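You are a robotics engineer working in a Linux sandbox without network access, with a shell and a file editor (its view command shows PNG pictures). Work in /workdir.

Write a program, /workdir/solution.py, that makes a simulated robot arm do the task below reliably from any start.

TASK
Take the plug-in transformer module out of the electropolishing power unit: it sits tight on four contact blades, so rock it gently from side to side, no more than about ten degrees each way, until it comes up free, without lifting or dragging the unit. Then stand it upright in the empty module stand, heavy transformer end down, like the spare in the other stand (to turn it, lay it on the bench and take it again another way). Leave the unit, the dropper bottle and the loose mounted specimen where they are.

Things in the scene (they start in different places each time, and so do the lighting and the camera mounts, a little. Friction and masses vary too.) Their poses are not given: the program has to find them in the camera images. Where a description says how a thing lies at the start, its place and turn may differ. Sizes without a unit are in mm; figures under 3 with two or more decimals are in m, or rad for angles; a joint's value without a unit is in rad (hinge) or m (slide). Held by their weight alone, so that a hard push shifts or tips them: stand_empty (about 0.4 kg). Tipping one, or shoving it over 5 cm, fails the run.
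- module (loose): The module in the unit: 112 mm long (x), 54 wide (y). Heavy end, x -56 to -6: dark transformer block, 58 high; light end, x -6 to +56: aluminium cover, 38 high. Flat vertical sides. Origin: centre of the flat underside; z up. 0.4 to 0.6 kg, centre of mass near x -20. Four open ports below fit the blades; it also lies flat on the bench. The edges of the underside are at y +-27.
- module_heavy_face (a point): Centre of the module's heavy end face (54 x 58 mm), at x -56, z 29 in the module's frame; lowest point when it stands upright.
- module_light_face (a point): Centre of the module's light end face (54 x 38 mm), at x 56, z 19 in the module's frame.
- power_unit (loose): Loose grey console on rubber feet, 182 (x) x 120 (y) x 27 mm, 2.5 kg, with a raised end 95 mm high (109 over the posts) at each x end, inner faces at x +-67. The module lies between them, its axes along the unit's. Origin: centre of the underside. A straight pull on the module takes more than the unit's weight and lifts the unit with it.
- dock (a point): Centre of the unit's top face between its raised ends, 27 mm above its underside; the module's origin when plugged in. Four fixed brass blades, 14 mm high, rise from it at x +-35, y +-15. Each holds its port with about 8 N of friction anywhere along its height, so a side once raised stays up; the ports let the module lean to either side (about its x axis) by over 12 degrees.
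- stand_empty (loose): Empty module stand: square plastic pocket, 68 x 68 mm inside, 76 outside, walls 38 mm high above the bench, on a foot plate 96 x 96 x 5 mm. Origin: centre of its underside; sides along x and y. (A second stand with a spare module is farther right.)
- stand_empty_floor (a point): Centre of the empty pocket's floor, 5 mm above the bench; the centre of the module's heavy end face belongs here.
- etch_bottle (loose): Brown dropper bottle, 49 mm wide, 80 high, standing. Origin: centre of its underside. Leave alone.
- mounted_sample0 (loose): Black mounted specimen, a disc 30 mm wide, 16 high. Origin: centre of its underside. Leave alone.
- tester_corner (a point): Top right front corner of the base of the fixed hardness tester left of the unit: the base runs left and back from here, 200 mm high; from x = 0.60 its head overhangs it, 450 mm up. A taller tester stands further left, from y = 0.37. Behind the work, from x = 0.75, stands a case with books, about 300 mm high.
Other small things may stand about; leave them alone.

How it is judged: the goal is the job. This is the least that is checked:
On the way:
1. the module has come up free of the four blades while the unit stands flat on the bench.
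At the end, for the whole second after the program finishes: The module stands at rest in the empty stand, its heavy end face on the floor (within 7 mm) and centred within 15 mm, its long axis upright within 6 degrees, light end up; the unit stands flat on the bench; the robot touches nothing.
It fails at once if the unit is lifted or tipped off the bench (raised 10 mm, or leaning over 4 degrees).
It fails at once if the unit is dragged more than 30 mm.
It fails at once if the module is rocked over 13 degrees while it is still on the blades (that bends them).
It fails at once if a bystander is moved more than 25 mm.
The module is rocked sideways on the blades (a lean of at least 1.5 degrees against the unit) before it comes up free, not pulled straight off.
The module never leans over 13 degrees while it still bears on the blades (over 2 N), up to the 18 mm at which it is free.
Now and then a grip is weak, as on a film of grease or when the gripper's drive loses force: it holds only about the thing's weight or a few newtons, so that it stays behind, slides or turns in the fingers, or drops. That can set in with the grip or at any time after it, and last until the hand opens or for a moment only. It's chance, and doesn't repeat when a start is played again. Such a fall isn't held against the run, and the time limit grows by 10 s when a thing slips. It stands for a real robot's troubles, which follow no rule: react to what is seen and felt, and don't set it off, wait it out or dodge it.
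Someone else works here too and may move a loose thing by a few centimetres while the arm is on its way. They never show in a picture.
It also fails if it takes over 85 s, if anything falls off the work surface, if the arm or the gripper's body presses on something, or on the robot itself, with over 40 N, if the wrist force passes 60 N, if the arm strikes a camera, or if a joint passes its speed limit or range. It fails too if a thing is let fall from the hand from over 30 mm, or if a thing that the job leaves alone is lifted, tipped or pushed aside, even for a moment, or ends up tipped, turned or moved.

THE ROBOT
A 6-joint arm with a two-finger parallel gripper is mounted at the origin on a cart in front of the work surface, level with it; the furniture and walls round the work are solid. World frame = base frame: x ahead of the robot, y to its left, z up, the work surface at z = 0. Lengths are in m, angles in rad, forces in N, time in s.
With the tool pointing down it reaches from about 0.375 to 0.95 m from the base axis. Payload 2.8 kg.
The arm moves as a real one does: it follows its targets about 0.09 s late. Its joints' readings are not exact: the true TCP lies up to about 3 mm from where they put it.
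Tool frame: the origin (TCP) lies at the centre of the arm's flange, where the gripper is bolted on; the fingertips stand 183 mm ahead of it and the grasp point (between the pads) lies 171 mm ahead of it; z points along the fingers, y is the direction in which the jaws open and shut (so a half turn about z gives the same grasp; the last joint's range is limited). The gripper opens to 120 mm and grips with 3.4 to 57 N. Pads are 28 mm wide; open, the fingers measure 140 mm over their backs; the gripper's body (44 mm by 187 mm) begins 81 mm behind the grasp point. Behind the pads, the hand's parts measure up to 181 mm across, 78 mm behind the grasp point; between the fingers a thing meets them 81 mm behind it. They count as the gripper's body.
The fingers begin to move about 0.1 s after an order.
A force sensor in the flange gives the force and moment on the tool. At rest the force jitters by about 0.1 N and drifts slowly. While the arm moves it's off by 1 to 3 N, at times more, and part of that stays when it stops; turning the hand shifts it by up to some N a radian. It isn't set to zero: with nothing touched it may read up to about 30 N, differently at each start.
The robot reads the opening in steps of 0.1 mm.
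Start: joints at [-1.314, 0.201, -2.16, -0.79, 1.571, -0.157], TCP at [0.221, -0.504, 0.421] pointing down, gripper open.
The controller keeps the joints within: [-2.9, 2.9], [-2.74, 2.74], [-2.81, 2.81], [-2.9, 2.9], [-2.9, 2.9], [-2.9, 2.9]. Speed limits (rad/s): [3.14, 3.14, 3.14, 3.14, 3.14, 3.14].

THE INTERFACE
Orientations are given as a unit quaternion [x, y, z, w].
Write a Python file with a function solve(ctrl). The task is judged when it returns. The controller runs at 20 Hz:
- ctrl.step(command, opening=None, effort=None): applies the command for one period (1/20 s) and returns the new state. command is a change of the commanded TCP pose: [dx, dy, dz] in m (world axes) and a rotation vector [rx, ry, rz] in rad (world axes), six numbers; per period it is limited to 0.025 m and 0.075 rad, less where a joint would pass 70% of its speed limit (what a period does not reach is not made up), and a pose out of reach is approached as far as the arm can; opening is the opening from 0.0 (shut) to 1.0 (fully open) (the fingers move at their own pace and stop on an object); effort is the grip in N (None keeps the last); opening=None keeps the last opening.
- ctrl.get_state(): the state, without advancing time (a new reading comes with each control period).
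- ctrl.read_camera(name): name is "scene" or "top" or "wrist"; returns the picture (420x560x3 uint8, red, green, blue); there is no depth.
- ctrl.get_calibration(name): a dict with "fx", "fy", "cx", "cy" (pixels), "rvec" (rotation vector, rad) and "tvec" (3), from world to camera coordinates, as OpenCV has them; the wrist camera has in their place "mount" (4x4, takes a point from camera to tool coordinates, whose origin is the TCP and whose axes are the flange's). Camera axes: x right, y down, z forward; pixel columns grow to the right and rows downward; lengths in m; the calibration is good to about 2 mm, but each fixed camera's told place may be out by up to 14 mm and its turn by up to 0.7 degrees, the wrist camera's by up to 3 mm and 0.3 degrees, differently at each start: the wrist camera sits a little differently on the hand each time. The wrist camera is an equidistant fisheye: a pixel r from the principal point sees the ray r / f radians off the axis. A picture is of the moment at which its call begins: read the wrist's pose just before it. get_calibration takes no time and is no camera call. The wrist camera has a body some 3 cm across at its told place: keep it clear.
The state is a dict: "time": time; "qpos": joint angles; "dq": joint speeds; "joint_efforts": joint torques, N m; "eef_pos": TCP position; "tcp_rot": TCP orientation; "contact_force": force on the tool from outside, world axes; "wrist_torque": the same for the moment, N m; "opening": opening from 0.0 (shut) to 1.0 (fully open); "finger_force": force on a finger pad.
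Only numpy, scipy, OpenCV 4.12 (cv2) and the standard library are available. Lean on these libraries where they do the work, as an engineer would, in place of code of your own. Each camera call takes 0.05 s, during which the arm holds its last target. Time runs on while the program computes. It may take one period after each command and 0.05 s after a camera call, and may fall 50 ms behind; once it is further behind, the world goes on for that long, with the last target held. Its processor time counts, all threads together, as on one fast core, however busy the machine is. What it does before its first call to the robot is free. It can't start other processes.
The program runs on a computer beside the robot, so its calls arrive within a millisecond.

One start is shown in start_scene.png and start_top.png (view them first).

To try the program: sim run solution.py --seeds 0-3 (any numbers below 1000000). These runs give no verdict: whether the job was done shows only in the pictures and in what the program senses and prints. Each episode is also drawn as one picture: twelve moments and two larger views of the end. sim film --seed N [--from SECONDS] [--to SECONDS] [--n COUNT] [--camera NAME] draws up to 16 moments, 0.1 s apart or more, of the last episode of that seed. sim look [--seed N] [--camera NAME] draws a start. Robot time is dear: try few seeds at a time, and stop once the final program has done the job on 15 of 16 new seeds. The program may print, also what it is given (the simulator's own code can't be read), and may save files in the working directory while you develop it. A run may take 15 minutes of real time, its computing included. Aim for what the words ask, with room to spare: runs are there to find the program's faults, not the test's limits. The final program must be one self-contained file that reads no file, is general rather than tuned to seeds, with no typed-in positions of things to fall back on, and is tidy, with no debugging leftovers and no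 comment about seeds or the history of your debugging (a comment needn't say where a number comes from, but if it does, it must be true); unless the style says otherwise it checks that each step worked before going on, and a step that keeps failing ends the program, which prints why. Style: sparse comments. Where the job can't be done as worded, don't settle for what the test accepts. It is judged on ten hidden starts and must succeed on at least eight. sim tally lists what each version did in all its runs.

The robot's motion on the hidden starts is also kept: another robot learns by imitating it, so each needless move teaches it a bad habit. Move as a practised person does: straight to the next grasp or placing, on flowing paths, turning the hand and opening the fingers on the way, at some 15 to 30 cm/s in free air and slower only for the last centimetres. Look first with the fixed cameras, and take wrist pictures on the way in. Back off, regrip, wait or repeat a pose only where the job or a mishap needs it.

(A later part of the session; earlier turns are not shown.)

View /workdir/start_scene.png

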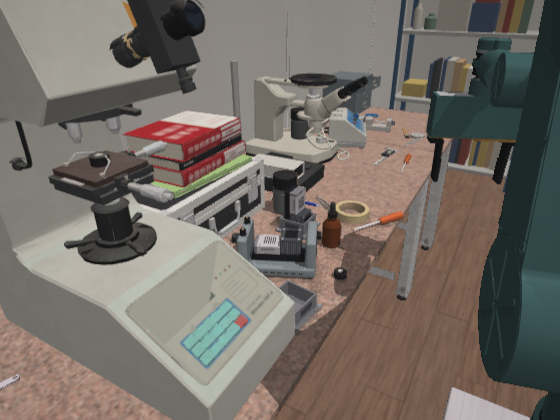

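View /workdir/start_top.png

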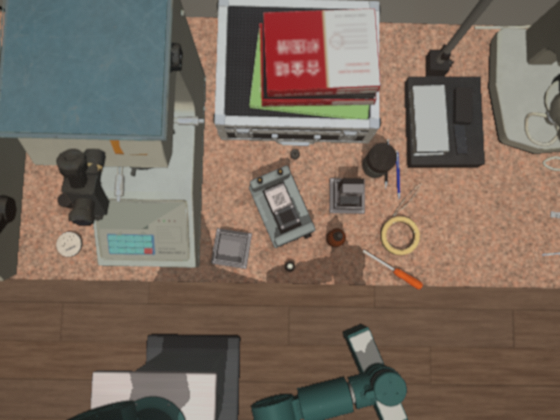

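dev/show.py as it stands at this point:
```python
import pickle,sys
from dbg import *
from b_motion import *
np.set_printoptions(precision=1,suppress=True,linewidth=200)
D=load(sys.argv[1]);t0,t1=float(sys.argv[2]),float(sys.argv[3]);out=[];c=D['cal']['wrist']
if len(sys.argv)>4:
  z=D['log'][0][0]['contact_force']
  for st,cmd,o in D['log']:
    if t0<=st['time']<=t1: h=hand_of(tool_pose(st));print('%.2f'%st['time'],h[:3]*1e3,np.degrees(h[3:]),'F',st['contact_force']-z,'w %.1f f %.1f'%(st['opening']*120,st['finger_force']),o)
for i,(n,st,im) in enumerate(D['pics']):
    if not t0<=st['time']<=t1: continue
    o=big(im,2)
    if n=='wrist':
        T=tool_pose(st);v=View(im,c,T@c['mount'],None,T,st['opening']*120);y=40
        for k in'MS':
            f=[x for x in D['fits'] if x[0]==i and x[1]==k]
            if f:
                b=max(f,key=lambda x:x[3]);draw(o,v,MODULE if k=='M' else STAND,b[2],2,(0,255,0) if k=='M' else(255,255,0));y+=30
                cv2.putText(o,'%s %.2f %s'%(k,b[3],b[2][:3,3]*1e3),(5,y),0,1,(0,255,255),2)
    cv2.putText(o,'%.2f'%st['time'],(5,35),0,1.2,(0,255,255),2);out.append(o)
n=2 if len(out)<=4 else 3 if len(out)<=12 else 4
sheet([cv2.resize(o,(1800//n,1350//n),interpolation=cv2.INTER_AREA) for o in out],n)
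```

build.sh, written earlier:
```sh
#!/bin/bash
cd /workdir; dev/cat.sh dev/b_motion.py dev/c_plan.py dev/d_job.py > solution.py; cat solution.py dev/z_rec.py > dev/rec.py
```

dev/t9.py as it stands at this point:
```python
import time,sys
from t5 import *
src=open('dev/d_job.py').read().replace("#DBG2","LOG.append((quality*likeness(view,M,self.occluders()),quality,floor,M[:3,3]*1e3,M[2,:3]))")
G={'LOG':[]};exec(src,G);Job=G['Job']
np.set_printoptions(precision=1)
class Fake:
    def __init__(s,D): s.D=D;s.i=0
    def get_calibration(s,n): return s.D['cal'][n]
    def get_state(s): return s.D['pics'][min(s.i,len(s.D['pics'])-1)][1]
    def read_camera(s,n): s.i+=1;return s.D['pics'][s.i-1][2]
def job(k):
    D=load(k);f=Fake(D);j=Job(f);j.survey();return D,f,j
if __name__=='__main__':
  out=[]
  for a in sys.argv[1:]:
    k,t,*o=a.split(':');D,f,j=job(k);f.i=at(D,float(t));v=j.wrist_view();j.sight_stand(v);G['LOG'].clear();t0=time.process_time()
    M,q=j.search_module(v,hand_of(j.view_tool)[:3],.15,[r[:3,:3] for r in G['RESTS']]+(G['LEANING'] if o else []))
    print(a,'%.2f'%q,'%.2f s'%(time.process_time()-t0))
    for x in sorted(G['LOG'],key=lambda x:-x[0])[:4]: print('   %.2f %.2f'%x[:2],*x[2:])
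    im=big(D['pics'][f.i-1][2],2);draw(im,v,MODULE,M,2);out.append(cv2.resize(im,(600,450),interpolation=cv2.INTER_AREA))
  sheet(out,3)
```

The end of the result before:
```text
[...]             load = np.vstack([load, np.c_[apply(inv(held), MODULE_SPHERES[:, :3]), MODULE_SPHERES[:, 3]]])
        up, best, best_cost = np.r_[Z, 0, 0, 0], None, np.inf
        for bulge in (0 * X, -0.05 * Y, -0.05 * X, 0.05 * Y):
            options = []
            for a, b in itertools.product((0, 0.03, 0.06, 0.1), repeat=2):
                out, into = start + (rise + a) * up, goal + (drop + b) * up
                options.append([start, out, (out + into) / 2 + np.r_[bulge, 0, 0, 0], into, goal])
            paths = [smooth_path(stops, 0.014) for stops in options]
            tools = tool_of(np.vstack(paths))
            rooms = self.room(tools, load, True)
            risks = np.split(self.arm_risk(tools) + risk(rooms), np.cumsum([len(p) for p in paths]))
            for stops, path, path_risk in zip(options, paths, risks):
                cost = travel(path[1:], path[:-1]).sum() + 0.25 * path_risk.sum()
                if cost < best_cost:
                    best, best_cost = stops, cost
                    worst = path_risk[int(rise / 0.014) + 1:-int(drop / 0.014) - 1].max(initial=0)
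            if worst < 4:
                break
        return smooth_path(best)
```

```bash
cd /workdir && sed -n 310,420p dev/d_job.py; cat dev/z_rec.py dev/z_weak.py dev/build.sh
```

```bash
cd /workdir && OPENBLAS_NUM_THREADS=1 python3 dev/t9.py 1:5.52 1:9.71; sim tally
```

```text
            usual = usual + 0.12 * push
        if touch and not self.lower(0.012, usual):
            raise Slip('nothing was felt under the module')

    def back_off(self):
        trail = self.arm.trail
        for hand in trail[-5::-1] + trail[:1] * 3:
            self.arm.step(hand)

    def lower(self, depth, usual=None, speed=0.02):
        """Go down until something bears the load."""
        arm = self.arm
        usual = arm.force(4) if usual is None else usual
        for _ in range(int(depth / speed / DT)):
            if (arm.force(2) - usual)[2] > 5 or arm.force(2)[2] > 8:
                return True
            arm.step(arm.hand - speed * DT * UP)
            self.feel_grip()
        return False

    def halt(self):
        """Brake along the way the hand was going."""
        arm = self.arm
        pace = arm.trail[-1] - arm.trail[-2]
        for share in (0.5, 0.2, 0, 0):
            arm.step(arm.hand + share * pace)

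    def rise(self, height):
        if height > 2 * MM:
            self.follow(smooth_path([self.arm.hand, self.arm.hand + height * UP]))

    def take(self, grasp):
        """Bring the open fingers round the module, watching it on the way, and grip it."""
        arm, opening = self.arm, grasp.width + OPEN_MARGIN
        seen, self.views = [], []

        def look():
            view = self.wrist_view()
            self.views.append(view)
            if np.linalg.norm((arm.hand - goal)[:2]) > 0.16:
                return None
            seen.append(self.sight_module(view))
            return hand_of(self.module @ grasp.tool) if seen[-1] else None

        goal = hand_of(self.module @ grasp.tool)
        offset = (goal - arm.hand)[:3]
        beside = np.linalg.norm(offset) < 0.07 and abs(offset @ arm.tool[:3, 1]) < 0.008 and abs(goal[3] - arm.hand[3]) < 0.2
        if beside:
            self.follow(smooth_path([arm.hand, goal]), (0.09,), look, opening, gate=0.1)
        else:
            drop = 0.1 if self.on_unit(self.module) else 0.075
            rise = np.clip(apply(self.module, MODULE.corners)[:, 2].max() + 0.045 - arm.hand[2], 0, None)
            self.follow(self.planner.route(arm.hand, goal, rise, drop, opening), (0.36, 0.2, 0.08), look, opening, gate=0.045)
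        if seen and not seen[-1]:
            raise Mishap('the module is not where it was expected')
        self.grip(grasp)

    def grip(self, grasp):
        """Close lightly, giving way sideways so as not to push the module, then grip hard."""
        arm, jaws = self.arm, self.arm.tool[:3, 1]
        arm.step(width=0, effort=12.0, free=True)
        arm.step(free=True)
        arm.tare(2)
        for _ in range(14):
            before = arm.width
            arm.step(arm.hand + np.r_[jaws, 0, 0, 0] * np.clip(6e-5 * arm.force() @ jaws, -MM, MM))
            if arm.width < grasp.width + 10 and before - arm.width < 0.3:
                break
        arm.step(effort=GRIP)
        if abs(arm.width - grasp.width) > 4:
            raise Mishap(f'the fingers closed to {arm.width:.0f} mm, not on the module')
        self.grip_width, self.grip_hand = arm.width, arm.hand
        self.held = self.gripped = grasp.tool
        self.sight_held(self.wrist_view())
        self.gripped = self.held

    def release(self):
        arm = self.arm
        width = 54 + OPEN_MARGIN
        if self.held is not None and arm.width > self.grip_width - 4:
            self.module = arm.tool @ inv(self.held)
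        self.held = None
        for _ in range(12):
            arm.step(width=width)
            if arm.width > width - 12:
                break

    # ------------------------------------------------------------ the steps

    def plan_spot(self, top):
        yield from self.refresh_map(top, self.views)
        yield
        self.spot, _ = yield from self.planner.lay_down(self.arm.hand, self.held, self.grip_width, nearest_rest(self.module), self.stand)

    def rock(self, background):
        """Lean the module to and fro about its blades under a light pull, so that they let go a side at a time."""
        arm = self.arm
        axis, pivot = self.unit[:3, 0], apply(self.unit, (DOCK + 0.01) * Z)
        start = shifted(tool_of(arm.hand), -pivot)
        lean = first = 0.0 if self.level else np.arcsin(self.module[2, 1])
        if self.level:
            self.seat, self.level = self.module[2, 3], False
        offset, side = np.zeros(3), -1 if lean > 0.02 else 1

        def leaning(angle):
            return pose(rot((angle - first) * axis), pivot) @ shifted(start, offset)

        def clear():
            M = arm.tool @ inv(self.held)
            return M[2, 3] - self.seat - BLADE_Y * abs(M[2, 1]) - BLADE_X * abs(M[2, 0]) - BLADE_HEIGHT


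import pickle,glob,traceback,time as _t
np.set_printoptions(precision=3,suppress=True,linewidth=200)
class Stream(list):
    def __init__(s,k): s.k=k
    def append(s,x):
        pickle.dump((s.k,x),OUT);OUT.flush();list.append(s,x if s.k!='pics' else None)
_k=len(glob.glob('data/r_*'))
while True:
    try: OUT=open(f'data/r_{_k}.pkl','xb');break
    except FileExistsError: _k+=1
REC={k:Stream(k) for k in('pics','log','fits','cal','note')}
class Tap:
    def __init__(s,c): s.c=c;s.get_state=c.get_state;s.get_calibration=c.get_calibration
    def step(s,cmd,o=None,e=None):
        st=s.c.step(cmd,o,e);REC['log'].append((st,np.array(cmd),o));return st
    def read_camera(s,n):
        st=s.c.get_state();im=s.c.read_camera(n);REC['pics'].append((n,st,im));return im
_fit=fit
def fit(view,model,T,slack,*a,**k):
    r=_fit(view,model,T,slack,*a,**k);REC['fits'].append((len(REC['pics'])-1,'M' if model is MODULE else 'S',r[0],r[1]));return r
SL={}
_sh=Job.sight_held
def sh(self,v):
    n=len(REC['fits']);r=_sh(self,v);SL['slip']=np.maximum(SL.get('slip',0),np.round([r[0]*1e3,np.degrees(r[1])],1)) if self.arm.time>self.t_grip+.9 else SL.get('slip',0);SL['q']=min(SL.get('q',1),max(f[3] for f in REC['fits'][n:]));return r
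Job.sight_held=sh
def _wrap(name):
    f=getattr(Job,name)
    def g(self,*a,**k):
        t=self.arm.time
        if name=='grip': self.t_grip=t
        try: return f(self,*a,**k)
        finally:
            x=''
            if name=='release' and 'slip' in SL: print('    slip max',SL.pop('slip'),'min q %.2f'%SL.pop('q'))
            if name=='release': x='F %s low %.1f'%(self.arm.force().round(0),lowest(self.module)*1e3)
            if name=='grip' and self.held is not None: x='pads %s'%(apply(self.held,GRASP*Z)*1e3).round(1)
            if name=='withdraw': x='foot %s tilt %.1f q %.2f'%((apply(inv(self.stand)@self.module,np.array([-.056,0,.029]))*1e3).round(1),np.degrees(np.arccos(min(1,self.module[2,0]))),REC['fits'][-1][3])
            if name=='rock': x='pull %.1f'%max(-(l[0]['contact_force']-self.arm.zero)[2] for l in REC['log'] if l[0]['time']>t)
            print('  %s %.1f-%.1f'%(name,t,self.arm.time),self.arm.hand.round(2),x)
    setattr(Job,name,g)
for n in('grip','rock','release','withdraw','recover'): _wrap(n)
_solve=solve
def solve(ctrl):
    print('rec',_k);REC['cal'].append({n:ctrl.get_calibration(n) for n in('top','wrist')})
    try: _solve(Tap(ctrl))
    except Exception: print(traceback.format_exc())

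# dev only: weaken the grip on purpose. CASES: (grip number, seconds after the grip, effort, duration or None)
import os
_n=len(glob.glob('data/w_*'))
while True:
    try: open(f'data/w_{_n}','x').close();break
    except FileExistsError: _n+=1
CASE=eval(open('data/cases').read())[_n];print('case',CASE)
W=dict(n=0,t=None,on=False,done=False)
_step=Tap.step
def step(s,cmd,o=None,e=None):
    t=s.c.get_state()['time']
    if e==GRIP:
        W['n']+=1
        if W['n']==CASE[0]: W['t']=t+CASE[1]
    if W['on'] and ((o or 0)>0 or (CASE[3] and t>W['t']+CASE[3])):
        W['on']=False;W['done']=True
        if not o: e=GRIP;o=0
    elif W['t'] and not W['done'] and not W['on'] and t>=W['t']:
        W['on']=True;print('   weak at %.1f'%t)
        if CASE[2]: e=CASE[2]
        else: o=.52
    return _step(s,cmd,o,e)
Tap.step=step
#!/bin/bash
cd /workdir; dev/cat.sh dev/b_motion.py dev/c_plan.py dev/d_job.py > solution.py; cat solution.py dev/z_rec.py > dev/rec.py
cat dev/rec.py dev/z_weak.py > dev/weak.py
```

```text
1:5.52 0.34 1.74 s
   0.34 0.44 0.012 [ 420.9 -168.8   90.6] [ 1.  -0.1 -0.2]
   0.32 0.42 0.012 [ 420.  -168.3   89.3] [ 1.  -0.1 -0.2]
   0.28 0.43 0 [ 450.2 -211.2   56.1] [ 1. -0.  0.]
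   0.27 0.43 0 [ 450.5 -211.3   56.6] [ 1. -0.  0.]
1:9.71 0.30 1.74 s
   0.30 0.53 0.034 [ 600.7 -292.1   59.8] [ 0.2  1.  -0.2]
   0.30 0.36 0.012 [ 478.1 -186.5   46.6] [ 0.  1. -0.]
   0.30 0.53 0.034 [ 596.7 -294.2   55.5] [ 0.1  1.  -0. ]
   0.29 0.34 0.012 [ 416.4 -162.3   84.4] [ 1.  -0.1 -0.1]
version 1, dev/probe0.py: 1 runs, on seeds 0; peak wrist force 1 N, highest fall 0 mm, largest shift of a thing to be left alone 0 mm
version 2, dev/probe1.py: 3 runs, on seeds 0-1,11; peak wrist force 32 N, highest fall 1 mm, largest shift of a thing to be left alone 61 mm
version 3, dev/probe2.py: 1 runs, on seeds 2; peak wrist force 15 N, highest fall 0 mm, largest shift of a thing to be left alone 4 mm
version 4, dev/rec.py: 1 runs, on seeds 3; peak wrist force 11 N, highest fall 0 mm, largest shift of a thing to be left alone 0 mm
version 5, dev/rec.py: 2 runs, on seeds 3-4; peak wrist force 73 N, highest fall 0 mm, largest shift of a thing to be left alone 31 mm
version 6, dev/x1.py: 1 runs, on seeds 8; peak wrist force 36 N, highest fall 0 mm, largest shift of a thing to be left alone 40 mm
version 7, dev/rec.py: 1 runs, on seeds 11; peak wrist force 28 N, highest fall 0 mm, largest shift of a thing to be left alone 5 mm
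version 8, dev/rec.py: 3 runs, on seeds 7-8,11; peak wrist force 21 N, highest fall 0 mm, largest shift of a thing to be left alone 1 mm
version 9, dev/rec.py: 1 runs, on seeds 7; peak wrist force 24 N, highest fall 0 mm, largest shift of a thing to be left alone 1 mm
version 10, dev/weak.py: 3 runs, on seeds 12-14; peak wrist force 60 N, highest fall 0 mm, largest shift of a thing to be left alone 8 mm
The program as it stands hasn't run.
```

```bash
cd /workdir && cat > dev/t11.py <<'E'
from t9 import *
D,f,j=job('1');f.i=at(D,5.52);v=j.wrist_view();g=G
print(j.unit[:3,3],hand_of(j.view_tool))
M=j.module;print('sight',j.sight_module(v),j.module[:3,3],j.unit[:3,3]);M=j.module
print(j.possible(M),g['likeness'](v,M,j.occluders()))
D,f,j=job('1');f.i=at(D,5.52);v=j.wrist_view()
print(j.possible(M))
around=hand_of(j.view_tool)[:3];view=v;self=j
spots = g['square'](.15, .005) + around * [1, 1, 0]
grey = cv2.blur(view.grey * view.valid, (21, 21)).take(view.pixels(spots + 0.04 * Z))
spots = spots[(grey > 0.7) & (spots[:, 0] > self.edge) & (self.planner.distance(spots + 0.14 * Z) > 0.015)]
c=apply(M,g['CENTRE']);print(c,np.linalg.norm((spots-c)[:,:2],axis=1).min())
iu=np.abs(apply(inv(j.unit), spots)[:, :2]);group=spots[(iu<[.045,.07]).all(1)];print(len(group),np.linalg.norm((group-c)[:,:2],axis=1).min())
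middle=group.mean(0);start=pose(np.eye(3),middle+.034*Z-g['CENTRE']*[1,1,0])
for hw in(0,1.5):
  r=g['rank_edges'](view,g['MODULE'],g['turned'](start,Z,np.arange(36)*np.pi/18,g['CENTRE']),group-middle,coarseness=.002,hue_weight=hw)
  for s,T in r[:6]: print('%.2f'%s,T[:3,3]*1e3,np.degrees(g['heading'](T[:,0])),j.possible(T))
print(np.degrees(g['heading'](M[:,0])))
E
OPENBLAS_NUM_THREADS=1 python3 dev/t11.py
```

```text
[ 0.6 -0.3  0. ] [ 0.6 -0.3  0.2 -0.8  0.  -0. ]
sight True [ 0.6 -0.3  0. ] [ 0.6 -0.3  0. ]
True 0.9358974358974359
True
[ 0.6 -0.3  0.1] 0.0025583319128564255
378 0.0025583319128564255
4.18 [ 601.4 -279.6   34. ] 130.0 True
3.26 [ 600.1 -280.9   34. ] 140.0 True
2.36 [ 594.2 -340.    34. ] -50.00000000000001 False
2.33 [ 595.1 -318.7   34. ] -140.00000000000006 True
2.29 [ 577.8 -243.6   34. ] 119.99999999999999 False
2.25 [ 581.4 -310.    34. ] -130.0 True
4.18 [ 601.4 -279.6   34. ] 130.0 True
3.26 [ 600.1 -280.9   34. ] 140.0 True
2.49 [ 600.5 -290.9   34. ] 40.0 True
2.48 [ 594.2 -340.    34. ] -50.00000000000001 False
2.37 [ 577.8 -243.6   34. ] 119.99999999999999 False
2.33 [ 595.1 -318.7   34. ] -140.00000000000006 True
133.91539783359704
```

```bash
cd /workdir && sed -i 's/v=j.wrist_view();j.sight_stand(v);/v=j.wrist_view();j.sight_stand(v);f.i-=1;v=j.wrist_view();/' dev/t9.py && OPENBLAS_NUM_THREADS=1 python3 dev/t9.py 1:5.52 1:9.71 2:28.5 | grep -v '^   '; dev/build.sh; rm data/w_*; echo '[(2,0.2,5,None),(2,1.4,3.4,None),(1,0.5,5,None)]' > data/cases; sim run dev/weak.py --seeds 13-15
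```

```text
1:5.52 0.82 0.43 s
1:9.71 0.73 1.86 s
2:28.5 0.89 0.48 s
seed 13: ran (24.11 s, 0.61 s of it while the program computed)
  peaks (forces smoothed over 0.04 s; joint_speed as a share of its limit): {'wrist_N': 26.68, 'joint_speed': 0.59}; upsets: ['stand_empty was moved 32 mm at 1.7 s']
  printed:
    case (2, 1.4, 3.4, None)
    rec 12
      grip 2.8-3.2 [ 0.59 -0.34  0.06 -1.15  0.    0.  ] pads [-20.   -1.   29.8]
      rock 3.2-5.5 [ 0.59 -0.34  0.07 -1.15  0.   -0.05] pull 13.1
        slip max [0.5 0.5] min q 0.82
      release 9.2-9.3 [ 0.52 -0.75  0.03 -0.52 -0.01  0.  ] F [-1. -2. -1.] low 0.4
      grip 10.6-11.0 [ 0.5  -0.74  0.03 -0.52 -0.82  0.  ] pads [12.1 -0.8 26.7]
       weak at 12.3
    12.8 s: the module slipped 35 mm and 94 degrees in the fingers
        slip max [57.3 98.6] min q 0.90
      release 16.0-16.2 [ 0.46 -0.33  0.13 -1.3  -0.8  -0.  ] F [1. 3. 0.] low 1.3
      recover 12.8-16.3 [ 0.46 -0.33  0.13 -1.3  -0.8  -0.  ] 
      grip 17.9-18.3 [ 0.45 -0.31  0.08 -1.31  0.34 -0.  ] pads [25.7 -1.1 22.1]
        slip max [1.2 0.4] min q 0.79
      release 21.8-22.0 [ 0.42 -0.19  0.09 -2.07  0.35  0.01] F [1. 2. 0.] low 3.8
      withdraw 22.0-22.8 [ 0.42 -0.19  0.15 -2.07  0.35  0.01] foot [-1.1  0.   3.3] tilt 0.0 q 0.86
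    the module stands in the stand
seed 14: ran (24.23 s, 0.43 s of it while the program computed)
  peaks (forces smoothed over 0.04 s; joint_speed as a share of its limit): {'wrist_N': 19.32, 'joint_speed': 0.42}
  printed:
    case (2, 0.2, 5, None)
    rec 11
      grip 3.2-3.6 [ 0.56 -0.33  0.06  0.57  0.    0.  ] pads [-20.2  -0.2  31.4]
      rock 3.7-5.5 [ 0.56 -0.32  0.07  0.57  0.   -0.08] pull 16.1
        slip max [0.3 0.1] min q 0.85
      release 9.2-9.4 [ 0.49 -0.74  0.03  0.   -0.02  0.  ] F [-1. -1. -1.] low -0.1
      grip 10.6-11.0 [ 0.46 -0.75  0.02  0.   -0.82  0.  ] pads [11.8 -0.2 26.6]
       weak at 11.1
    11.7 s: the module slipped 15 mm and 103 degrees in the fingers
        slip max [ 14.9 103.9] min q 0.84
      release 14.1-14.3 [ 0.49 -0.74  0.07  0.   -1.05 -0.  ] F [-0. -1. -2.] low -1.0
      recover 11.7-14.3 [ 0.49 -0.74  0.07  0.   -1.05 -0.  ] 
    16.0 s: the module is not where it was expected
      release 16.2-16.2 [ 0.48 -0.74  0.08  0.    0.34  0.  ] F [-0. -0. -0.] low -0.2
      recover 16.0-16.3 [ 0.48 -0.74  0.08  0.    0.34  0.  ] 
      grip 16.5-16.9 [ 0.48 -0.74  0.08 -0.    0.34 -0.  ] pads [22.1 -0.3 22.4]
        slip max [0.3 0.3] min q 0.74
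      release 21.9-22.1 [ 0.45 -0.2   0.08 -1.22  0.35  0.02] F [-1. -0. -1.] low 3.9
      withdraw 22.1-22.9 [ 0.45 -0.2   0.15 -1.22  0.35  0.02] foot [ 1.8 -2.8  3.5] tilt 0.0 q 0.79
    the module stands in the stand
seed 15: ran (20.49 s, 0.89 s of it while the program computed)
  peaks (forces smoothed over 0.04 s; joint_speed as a share of its limit): {'wrist_N': 14.85, 'joint_speed': 0.57}
  printed:
    case (1, 0.5, 5, None)
    rec 13
      grip 3.5-3.9 [ 0.53 -0.35  0.06 -3.15  0.    0.  ] pads [-20.3   3.1  30.2]
       weak at 4.3
      rock 4.1-4.4 [ 0.53 -0.36  0.06 -3.15  0.   -0.07] pull -3.0
    4.4 s: the grip has gone weak
        slip max [1.6 0.3] min q 0.64
      release 4.6-5.0 [ 0.53 -0.36  0.06 -3.15  0.   -0.09] F [ 1.  0. -1.] low 24.9
      recover 4.4-5.0 [ 0.53 -0.36  0.06 -3.15  0.   -0.09] 
      grip 5.4-5.8 [ 0.53 -0.36  0.06 -3.14  0.   -0.03] pads [-19.2   3.   29.8]
      rock 6.0-7.8 [ 0.53 -0.36  0.07 -3.14 -0.    0.05] pull 15.9
        slip max [0.3 0.4] min q 0.85
      release 11.3-11.5 [ 0.47 -0.72  0.03 -2.35 -0.02 -0.01] F [ 1.  2. -0.] low 1.5
      grip 12.7-13.1 [ 0.49 -0.71  0.03 -2.36 -0.82 -0.  ] pads [15.9  2.9 26.1]
        slip max [1.8 1.7] min q 0.85
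      release 18.1-18.3 [ 0.45 -0.21  0.08 -2.99  0.73  0.04] F [-1. -1.  3.] low 7.5
      withdraw 18.3-19.2 [ 0.45 -0.21  0.15 -2.99  0.73  0.04] foot [1.2 1.7 6. ] tilt 0.0 q 0.92
    the module stands in the stand
seed 13 drawn, picture: /workdir/pics/film_20_13.png
seed 14 drawn, picture: /workdir/pics/film_20_14.png
seed 15 drawn, picture: /workdir/pics/film_20_15.png
3 run
```

View /workdir/pics/film_20_13.png

View /workdir/pics/film_20_14.png

```bash
cd /workdir && python3 dev/show.py 11 14.0 17.1
```

View /workdir/m.png

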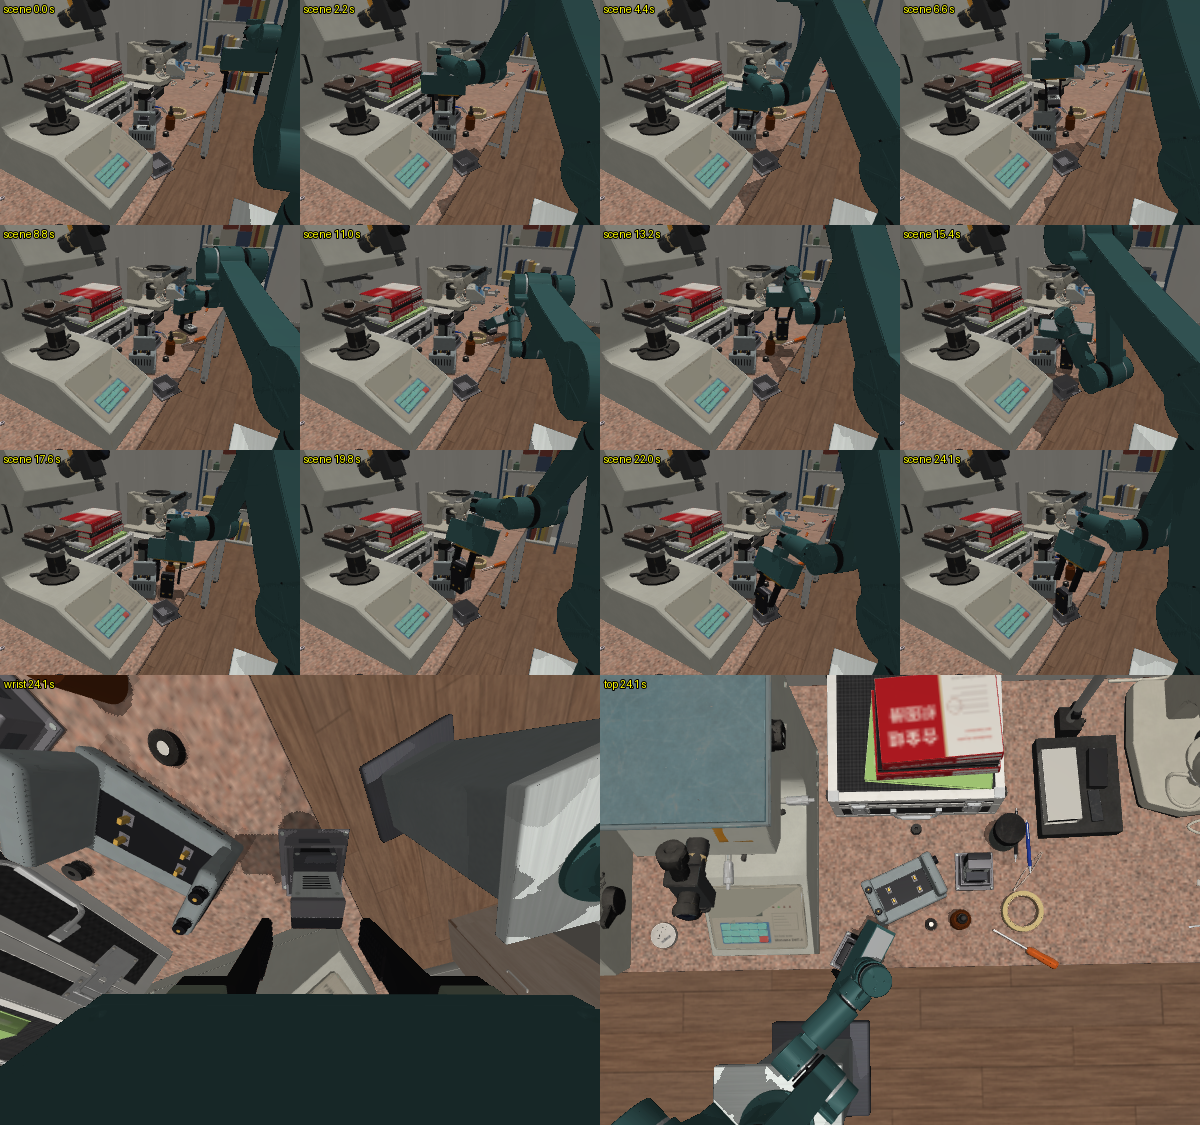

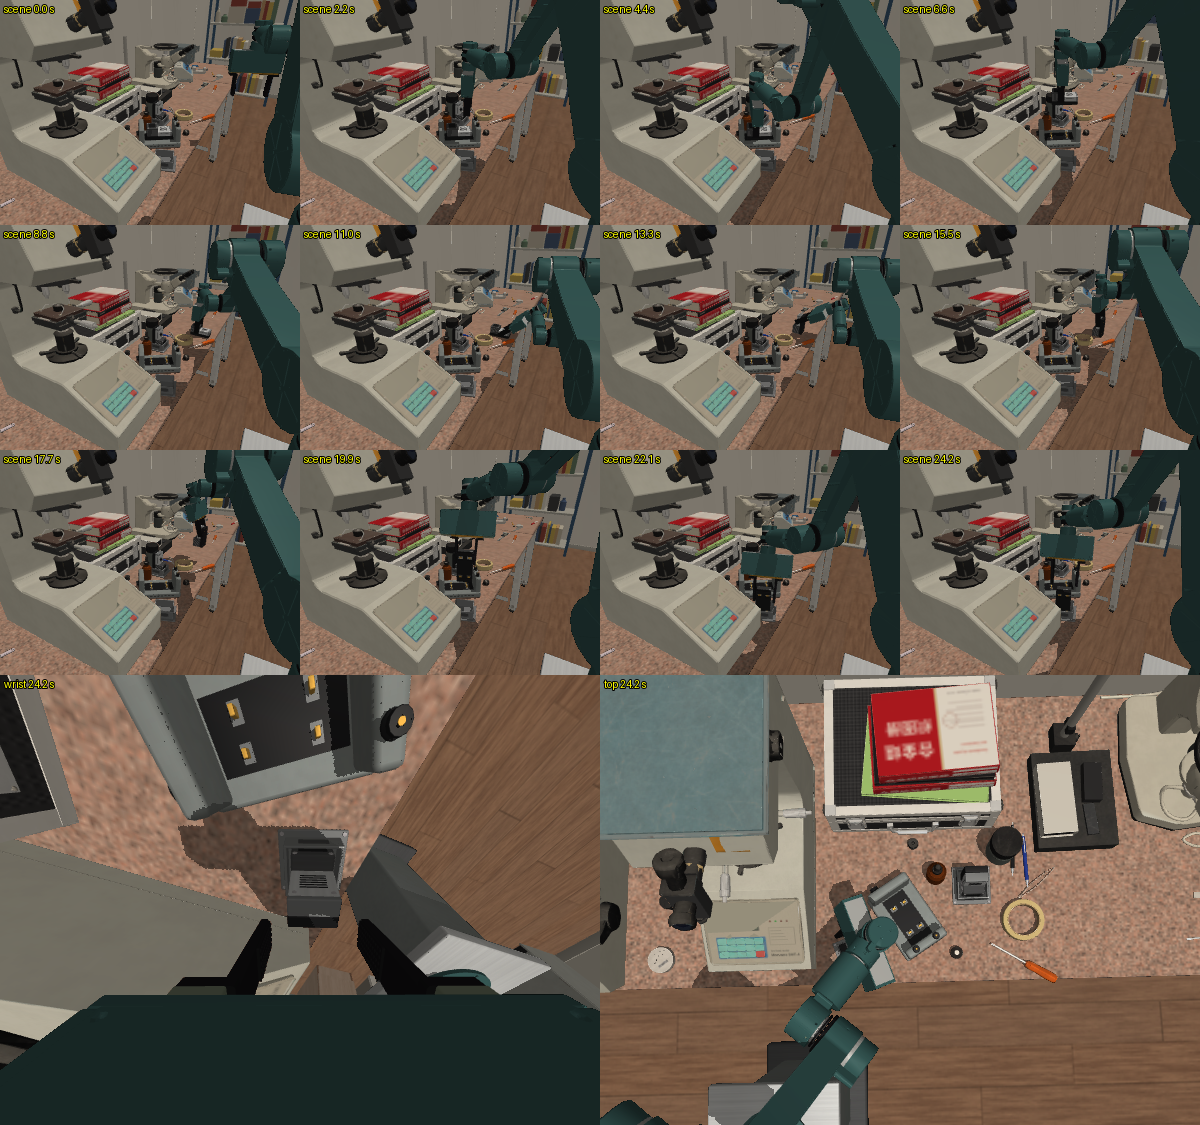

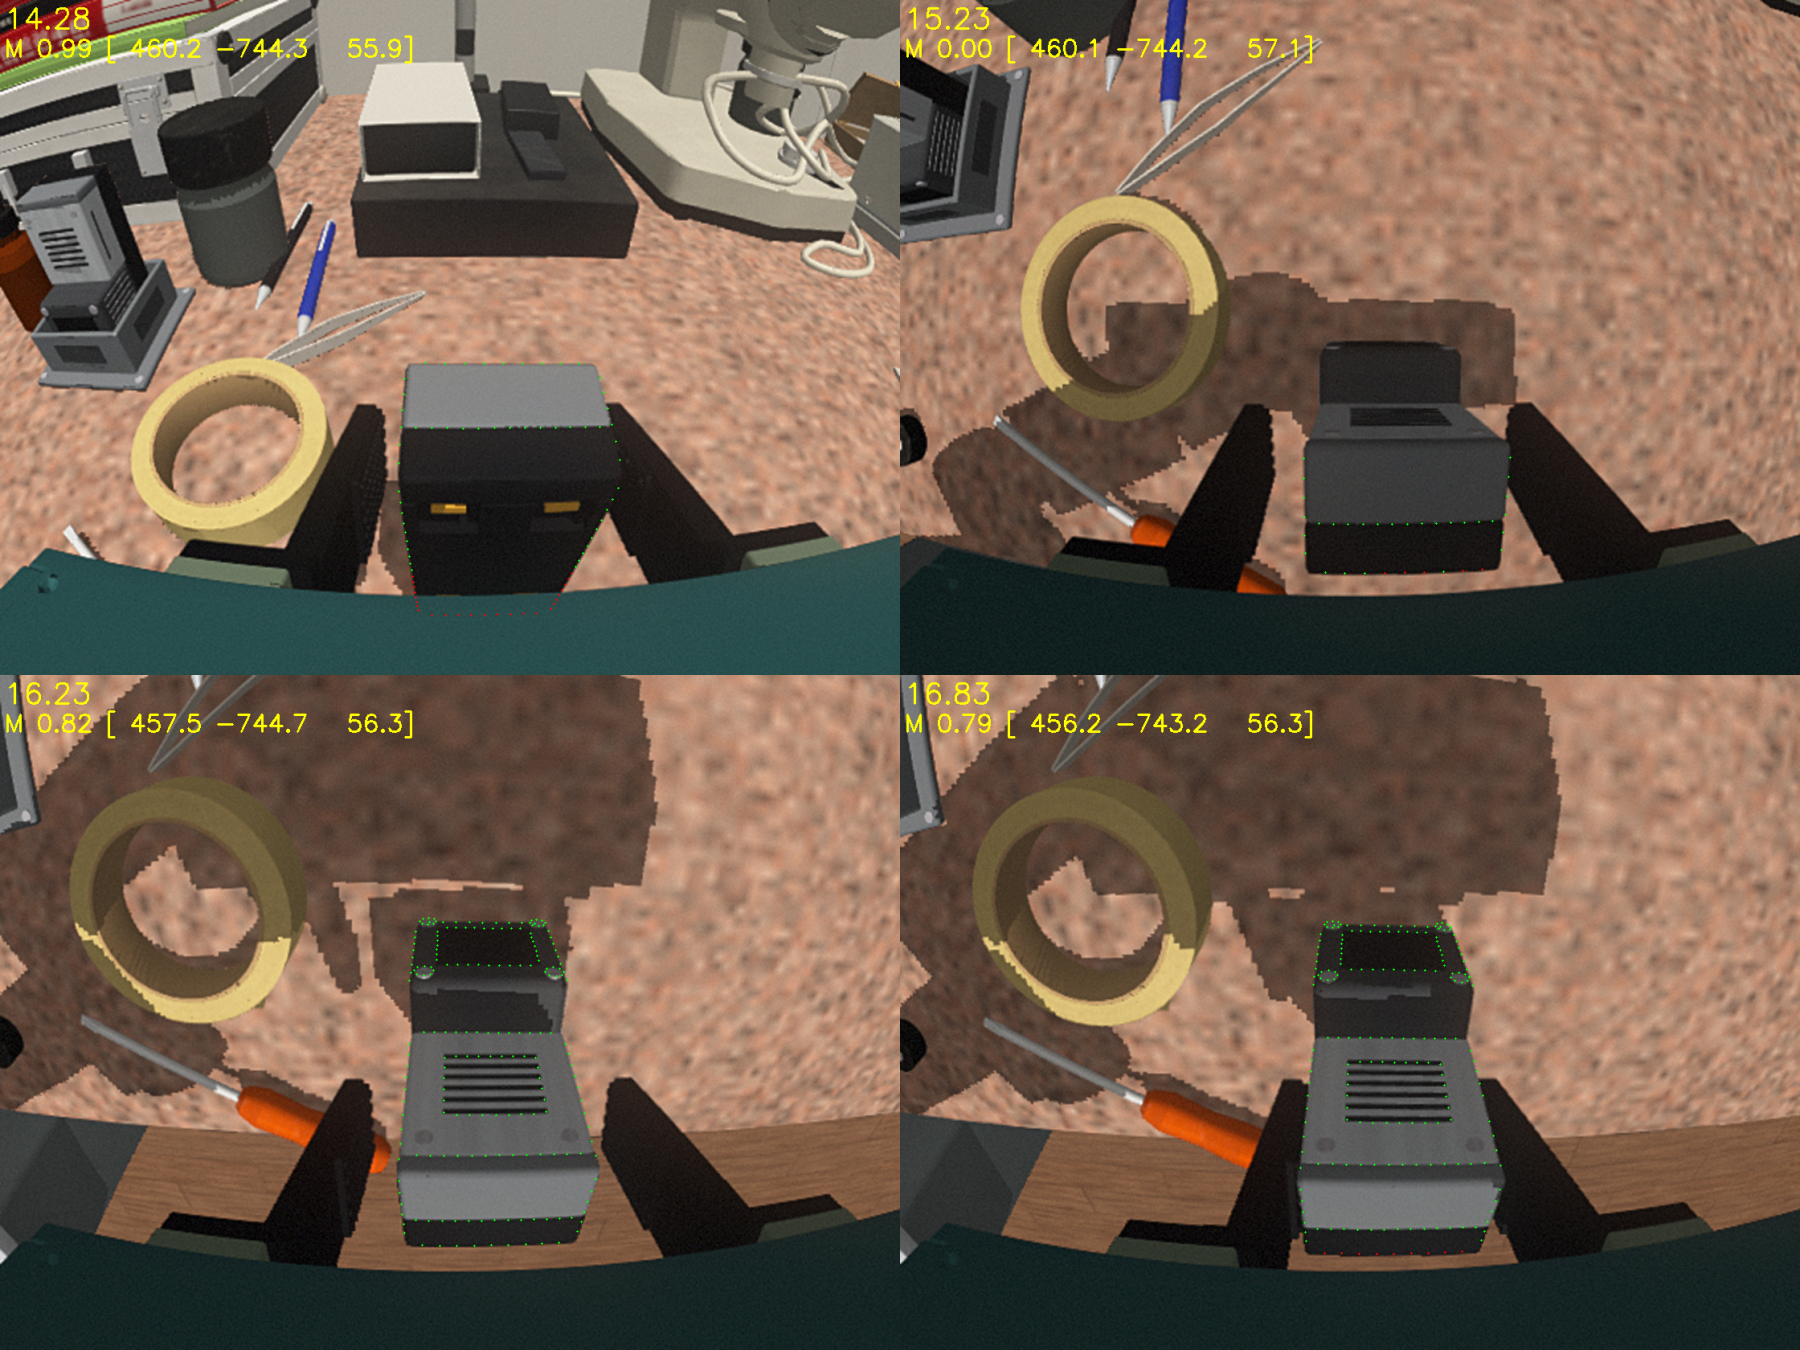

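```bash
cd /workdir && python3 - <<'E'
p='dev/d_job.py';s=open(p).read()
s=s.replace("""            if np.linalg.norm((arm.hand - goal)[:2]) > 0.16:
""","""            if np.linalg.norm((arm.hand - goal)[:2]) > 0.16 or len(visible_edges(view, MODULE, self.module, ())[0]) < 45:
""")
open(p,'w').write(s)
E
dev/build.sh; rm data/w_*; echo '[(1,2.45,0,None),(2,0.7,0,None),(1,4.6,0,None)]' > data/cases; sim run dev/weak.py --seeds 16-18
```

```text
seed 16: ran (37.16 s, 1.61 s of it while the program computed)
  peaks (forces smoothed over 0.04 s; joint_speed as a share of its limit): {'wrist_N': 15.68, 'joint_speed': 0.58}; upsets: ['stand_empty was moved 20 mm at 1.6 s']
  printed:
    case (2, 0.7, 0, None)
    rec 15
      grip 2.8-3.2 [ 0.51 -0.35  0.06 -0.24  0.   -0.  ] pads [-19.    1.1  30.9]
      rock 3.2-5.9 [ 0.52 -0.36  0.08 -0.24  0.    0.12] pull 15.9
        slip max [0.3 0.3] min q 0.86
      release 9.2-9.4 [ 0.45 -0.76  0.03 -1.57 -0.02  0.  ] F [-5. -0.  0.] low 1.1
      grip 10.5-10.9 [ 0.45 -0.72  0.03 -1.57 -0.61 -0.  ] pads [30.6  0.7 25.2]
       weak at 11.6
    11.8 s: the module slipped 9 mm and 3 degrees in the fingers
        slip max [9.1 2.6] min q 0.79
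      release 17.6-17.8 [ 0.51 -0.48  0.02 -1.81 -0.47  0.01] F [3. 0. 1.] low -70.9
      recover 11.8-24.4 [ 0.46 -0.68  0.19 -1.81  0.    0.  ] 
      grip 25.8-26.2 [ 0.45 -0.72  0.03 -1.84  0.   -0.  ] pads [-21.3   1.   31.7]
        slip max [0.1 0.2] min q 0.86
      release 27.8-28.0 [ 0.47 -0.79  0.03 -2.09 -0.01  0.01] F [ 1.  0. -1.] low 0.4
      grip 29.2-29.6 [ 0.48 -0.76  0.03 -2.1  -0.82  0.  ] pads [14.6  0.5 28.7]
        slip max [2.  1.7] min q 0.73
      release 34.8-35.0 [ 0.58 -0.22  0.07 -2.34  0.75  0.03] F [ 0.  1. -6.] low 7.2
      withdraw 35.0-35.9 [ 0.58 -0.22  0.15 -2.34  0.75  0.03] foot [ 0.5 -3.1  3.8] tilt 0.0 q 0.91
    the module stands in the stand
seed 17: ran (22.69 s, 0.54 s of it while the program computed)
  peaks (forces smoothed over 0.04 s; joint_speed as a share of its limit): {'wrist_N': 13.08, 'joint_speed': 0.43}
  printed:
    case (1, 2.45, 0, None)
    rec 14
      grip 3.2-3.6 [ 0.6  -0.32  0.06 -0.04  0.   -0.  ] pads [-19.6   1.1  31.1]
       weak at 6.0
      rock 3.7-6.1 [ 0.61 -0.32  0.08 -0.04  0.    0.05] pull 14.0
    6.1 s: the grip has gone weak
        slip max [14.5  7.6] min q 0.71
      release 6.4-6.8 [ 0.61 -0.32  0.08 -0.04  0.    0.07] F [-0.  1. -0.] low 25.1
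      recover 6.1-6.9 [ 0.61 -0.32  0.08 -0.04  0.    0.07] 
      grip 7.4-7.8 [ 0.61 -0.32  0.06 -0.04  0.   -0.  ] pads [-18.8   1.   28.2]
      rock 7.8-9.5 [ 0.61 -0.32  0.08 -0.04  0.    0.  ] pull 5.4
        slip max [0.3 0.3] min q 0.89
      release 12.9-13.1 [ 0.6  -0.71  0.03  0.27 -0.14  0.  ] F [-1. -1. -1.] low 1.4
      grip 14.4-14.8 [ 0.58 -0.72  0.03  0.27 -1.01  0.  ] pads [ 9.5  1.  26.9]
        slip max [0.6 0.4] min q 0.84
      release 20.3-20.5 [ 0.44 -0.19  0.07 -1.45  0.56  0.01] F [-0.  1.  2.] low 4.9
      withdraw 20.5-21.4 [ 0.44 -0.19  0.15 -1.45  0.56  0.01] foot [ 0.3 -0.7  3.3] tilt 0.0 q 0.90
    the module stands in the stand
seed 18: ran (21.21 s, 0.96 s of it while the program computed)
  peaks (forces smoothed over 0.04 s; joint_speed as a share of its limit): {'wrist_N': 17.6, 'joint_speed': 0.58}; upsets: ['stand_empty was moved 35 mm at 1.5 s']
  printed:
    case (1, 4.6, 0, None)
    rec 16
      grip 2.8-3.2 [ 0.51 -0.29  0.06 -1.71  0.   -0.  ] pads [-19.1   0.1  29.7]
      rock 3.3-5.6 [ 0.51 -0.29  0.08 -1.71  0.   -0.05] pull 13.5
       weak at 7.7
    7.9 s: the module slipped 9 mm and 0 degrees in the fingers
        slip max [9.1 0.4] min q 0.79
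      release 10.1-10.3 [ 0.45 -0.72  0.05 -1.58 -0.01 -0.  ] F [ 1. -2.  4.] low -39.8
      recover 7.9-11.5 [ 0.45 -0.69  0.19 -1.58  0.    0.  ] 
      grip 13.7-14.1 [ 0.42 -0.73  0.02 -1.05 -0.61  0.  ] pads [10.3  0.3 23.5]
        slip max [0.6 1. ] min q 0.87
      release 18.8-19.0 [ 0.5  -0.46  0.07 -3.3   0.94 -0.03] F [5. 3. 2.] low 8.7
      withdraw 19.0-19.9 [ 0.5  -0.46  0.15 -3.3   0.94 -0.03] foot [2.  2.  5.5] tilt 0.0 q 0.89
    the module stands in the stand
seed 16 drawn, picture: /workdir/pics/film_23_16.png
seed 17 drawn, picture: /workdir/pics/film_23_17.png
seed 18 drawn, picture: /workdir/pics/film_23_18.png
3 run
```

View /workdir/pics/film_23_18.png

View /workdir/pics/film_23_16.png

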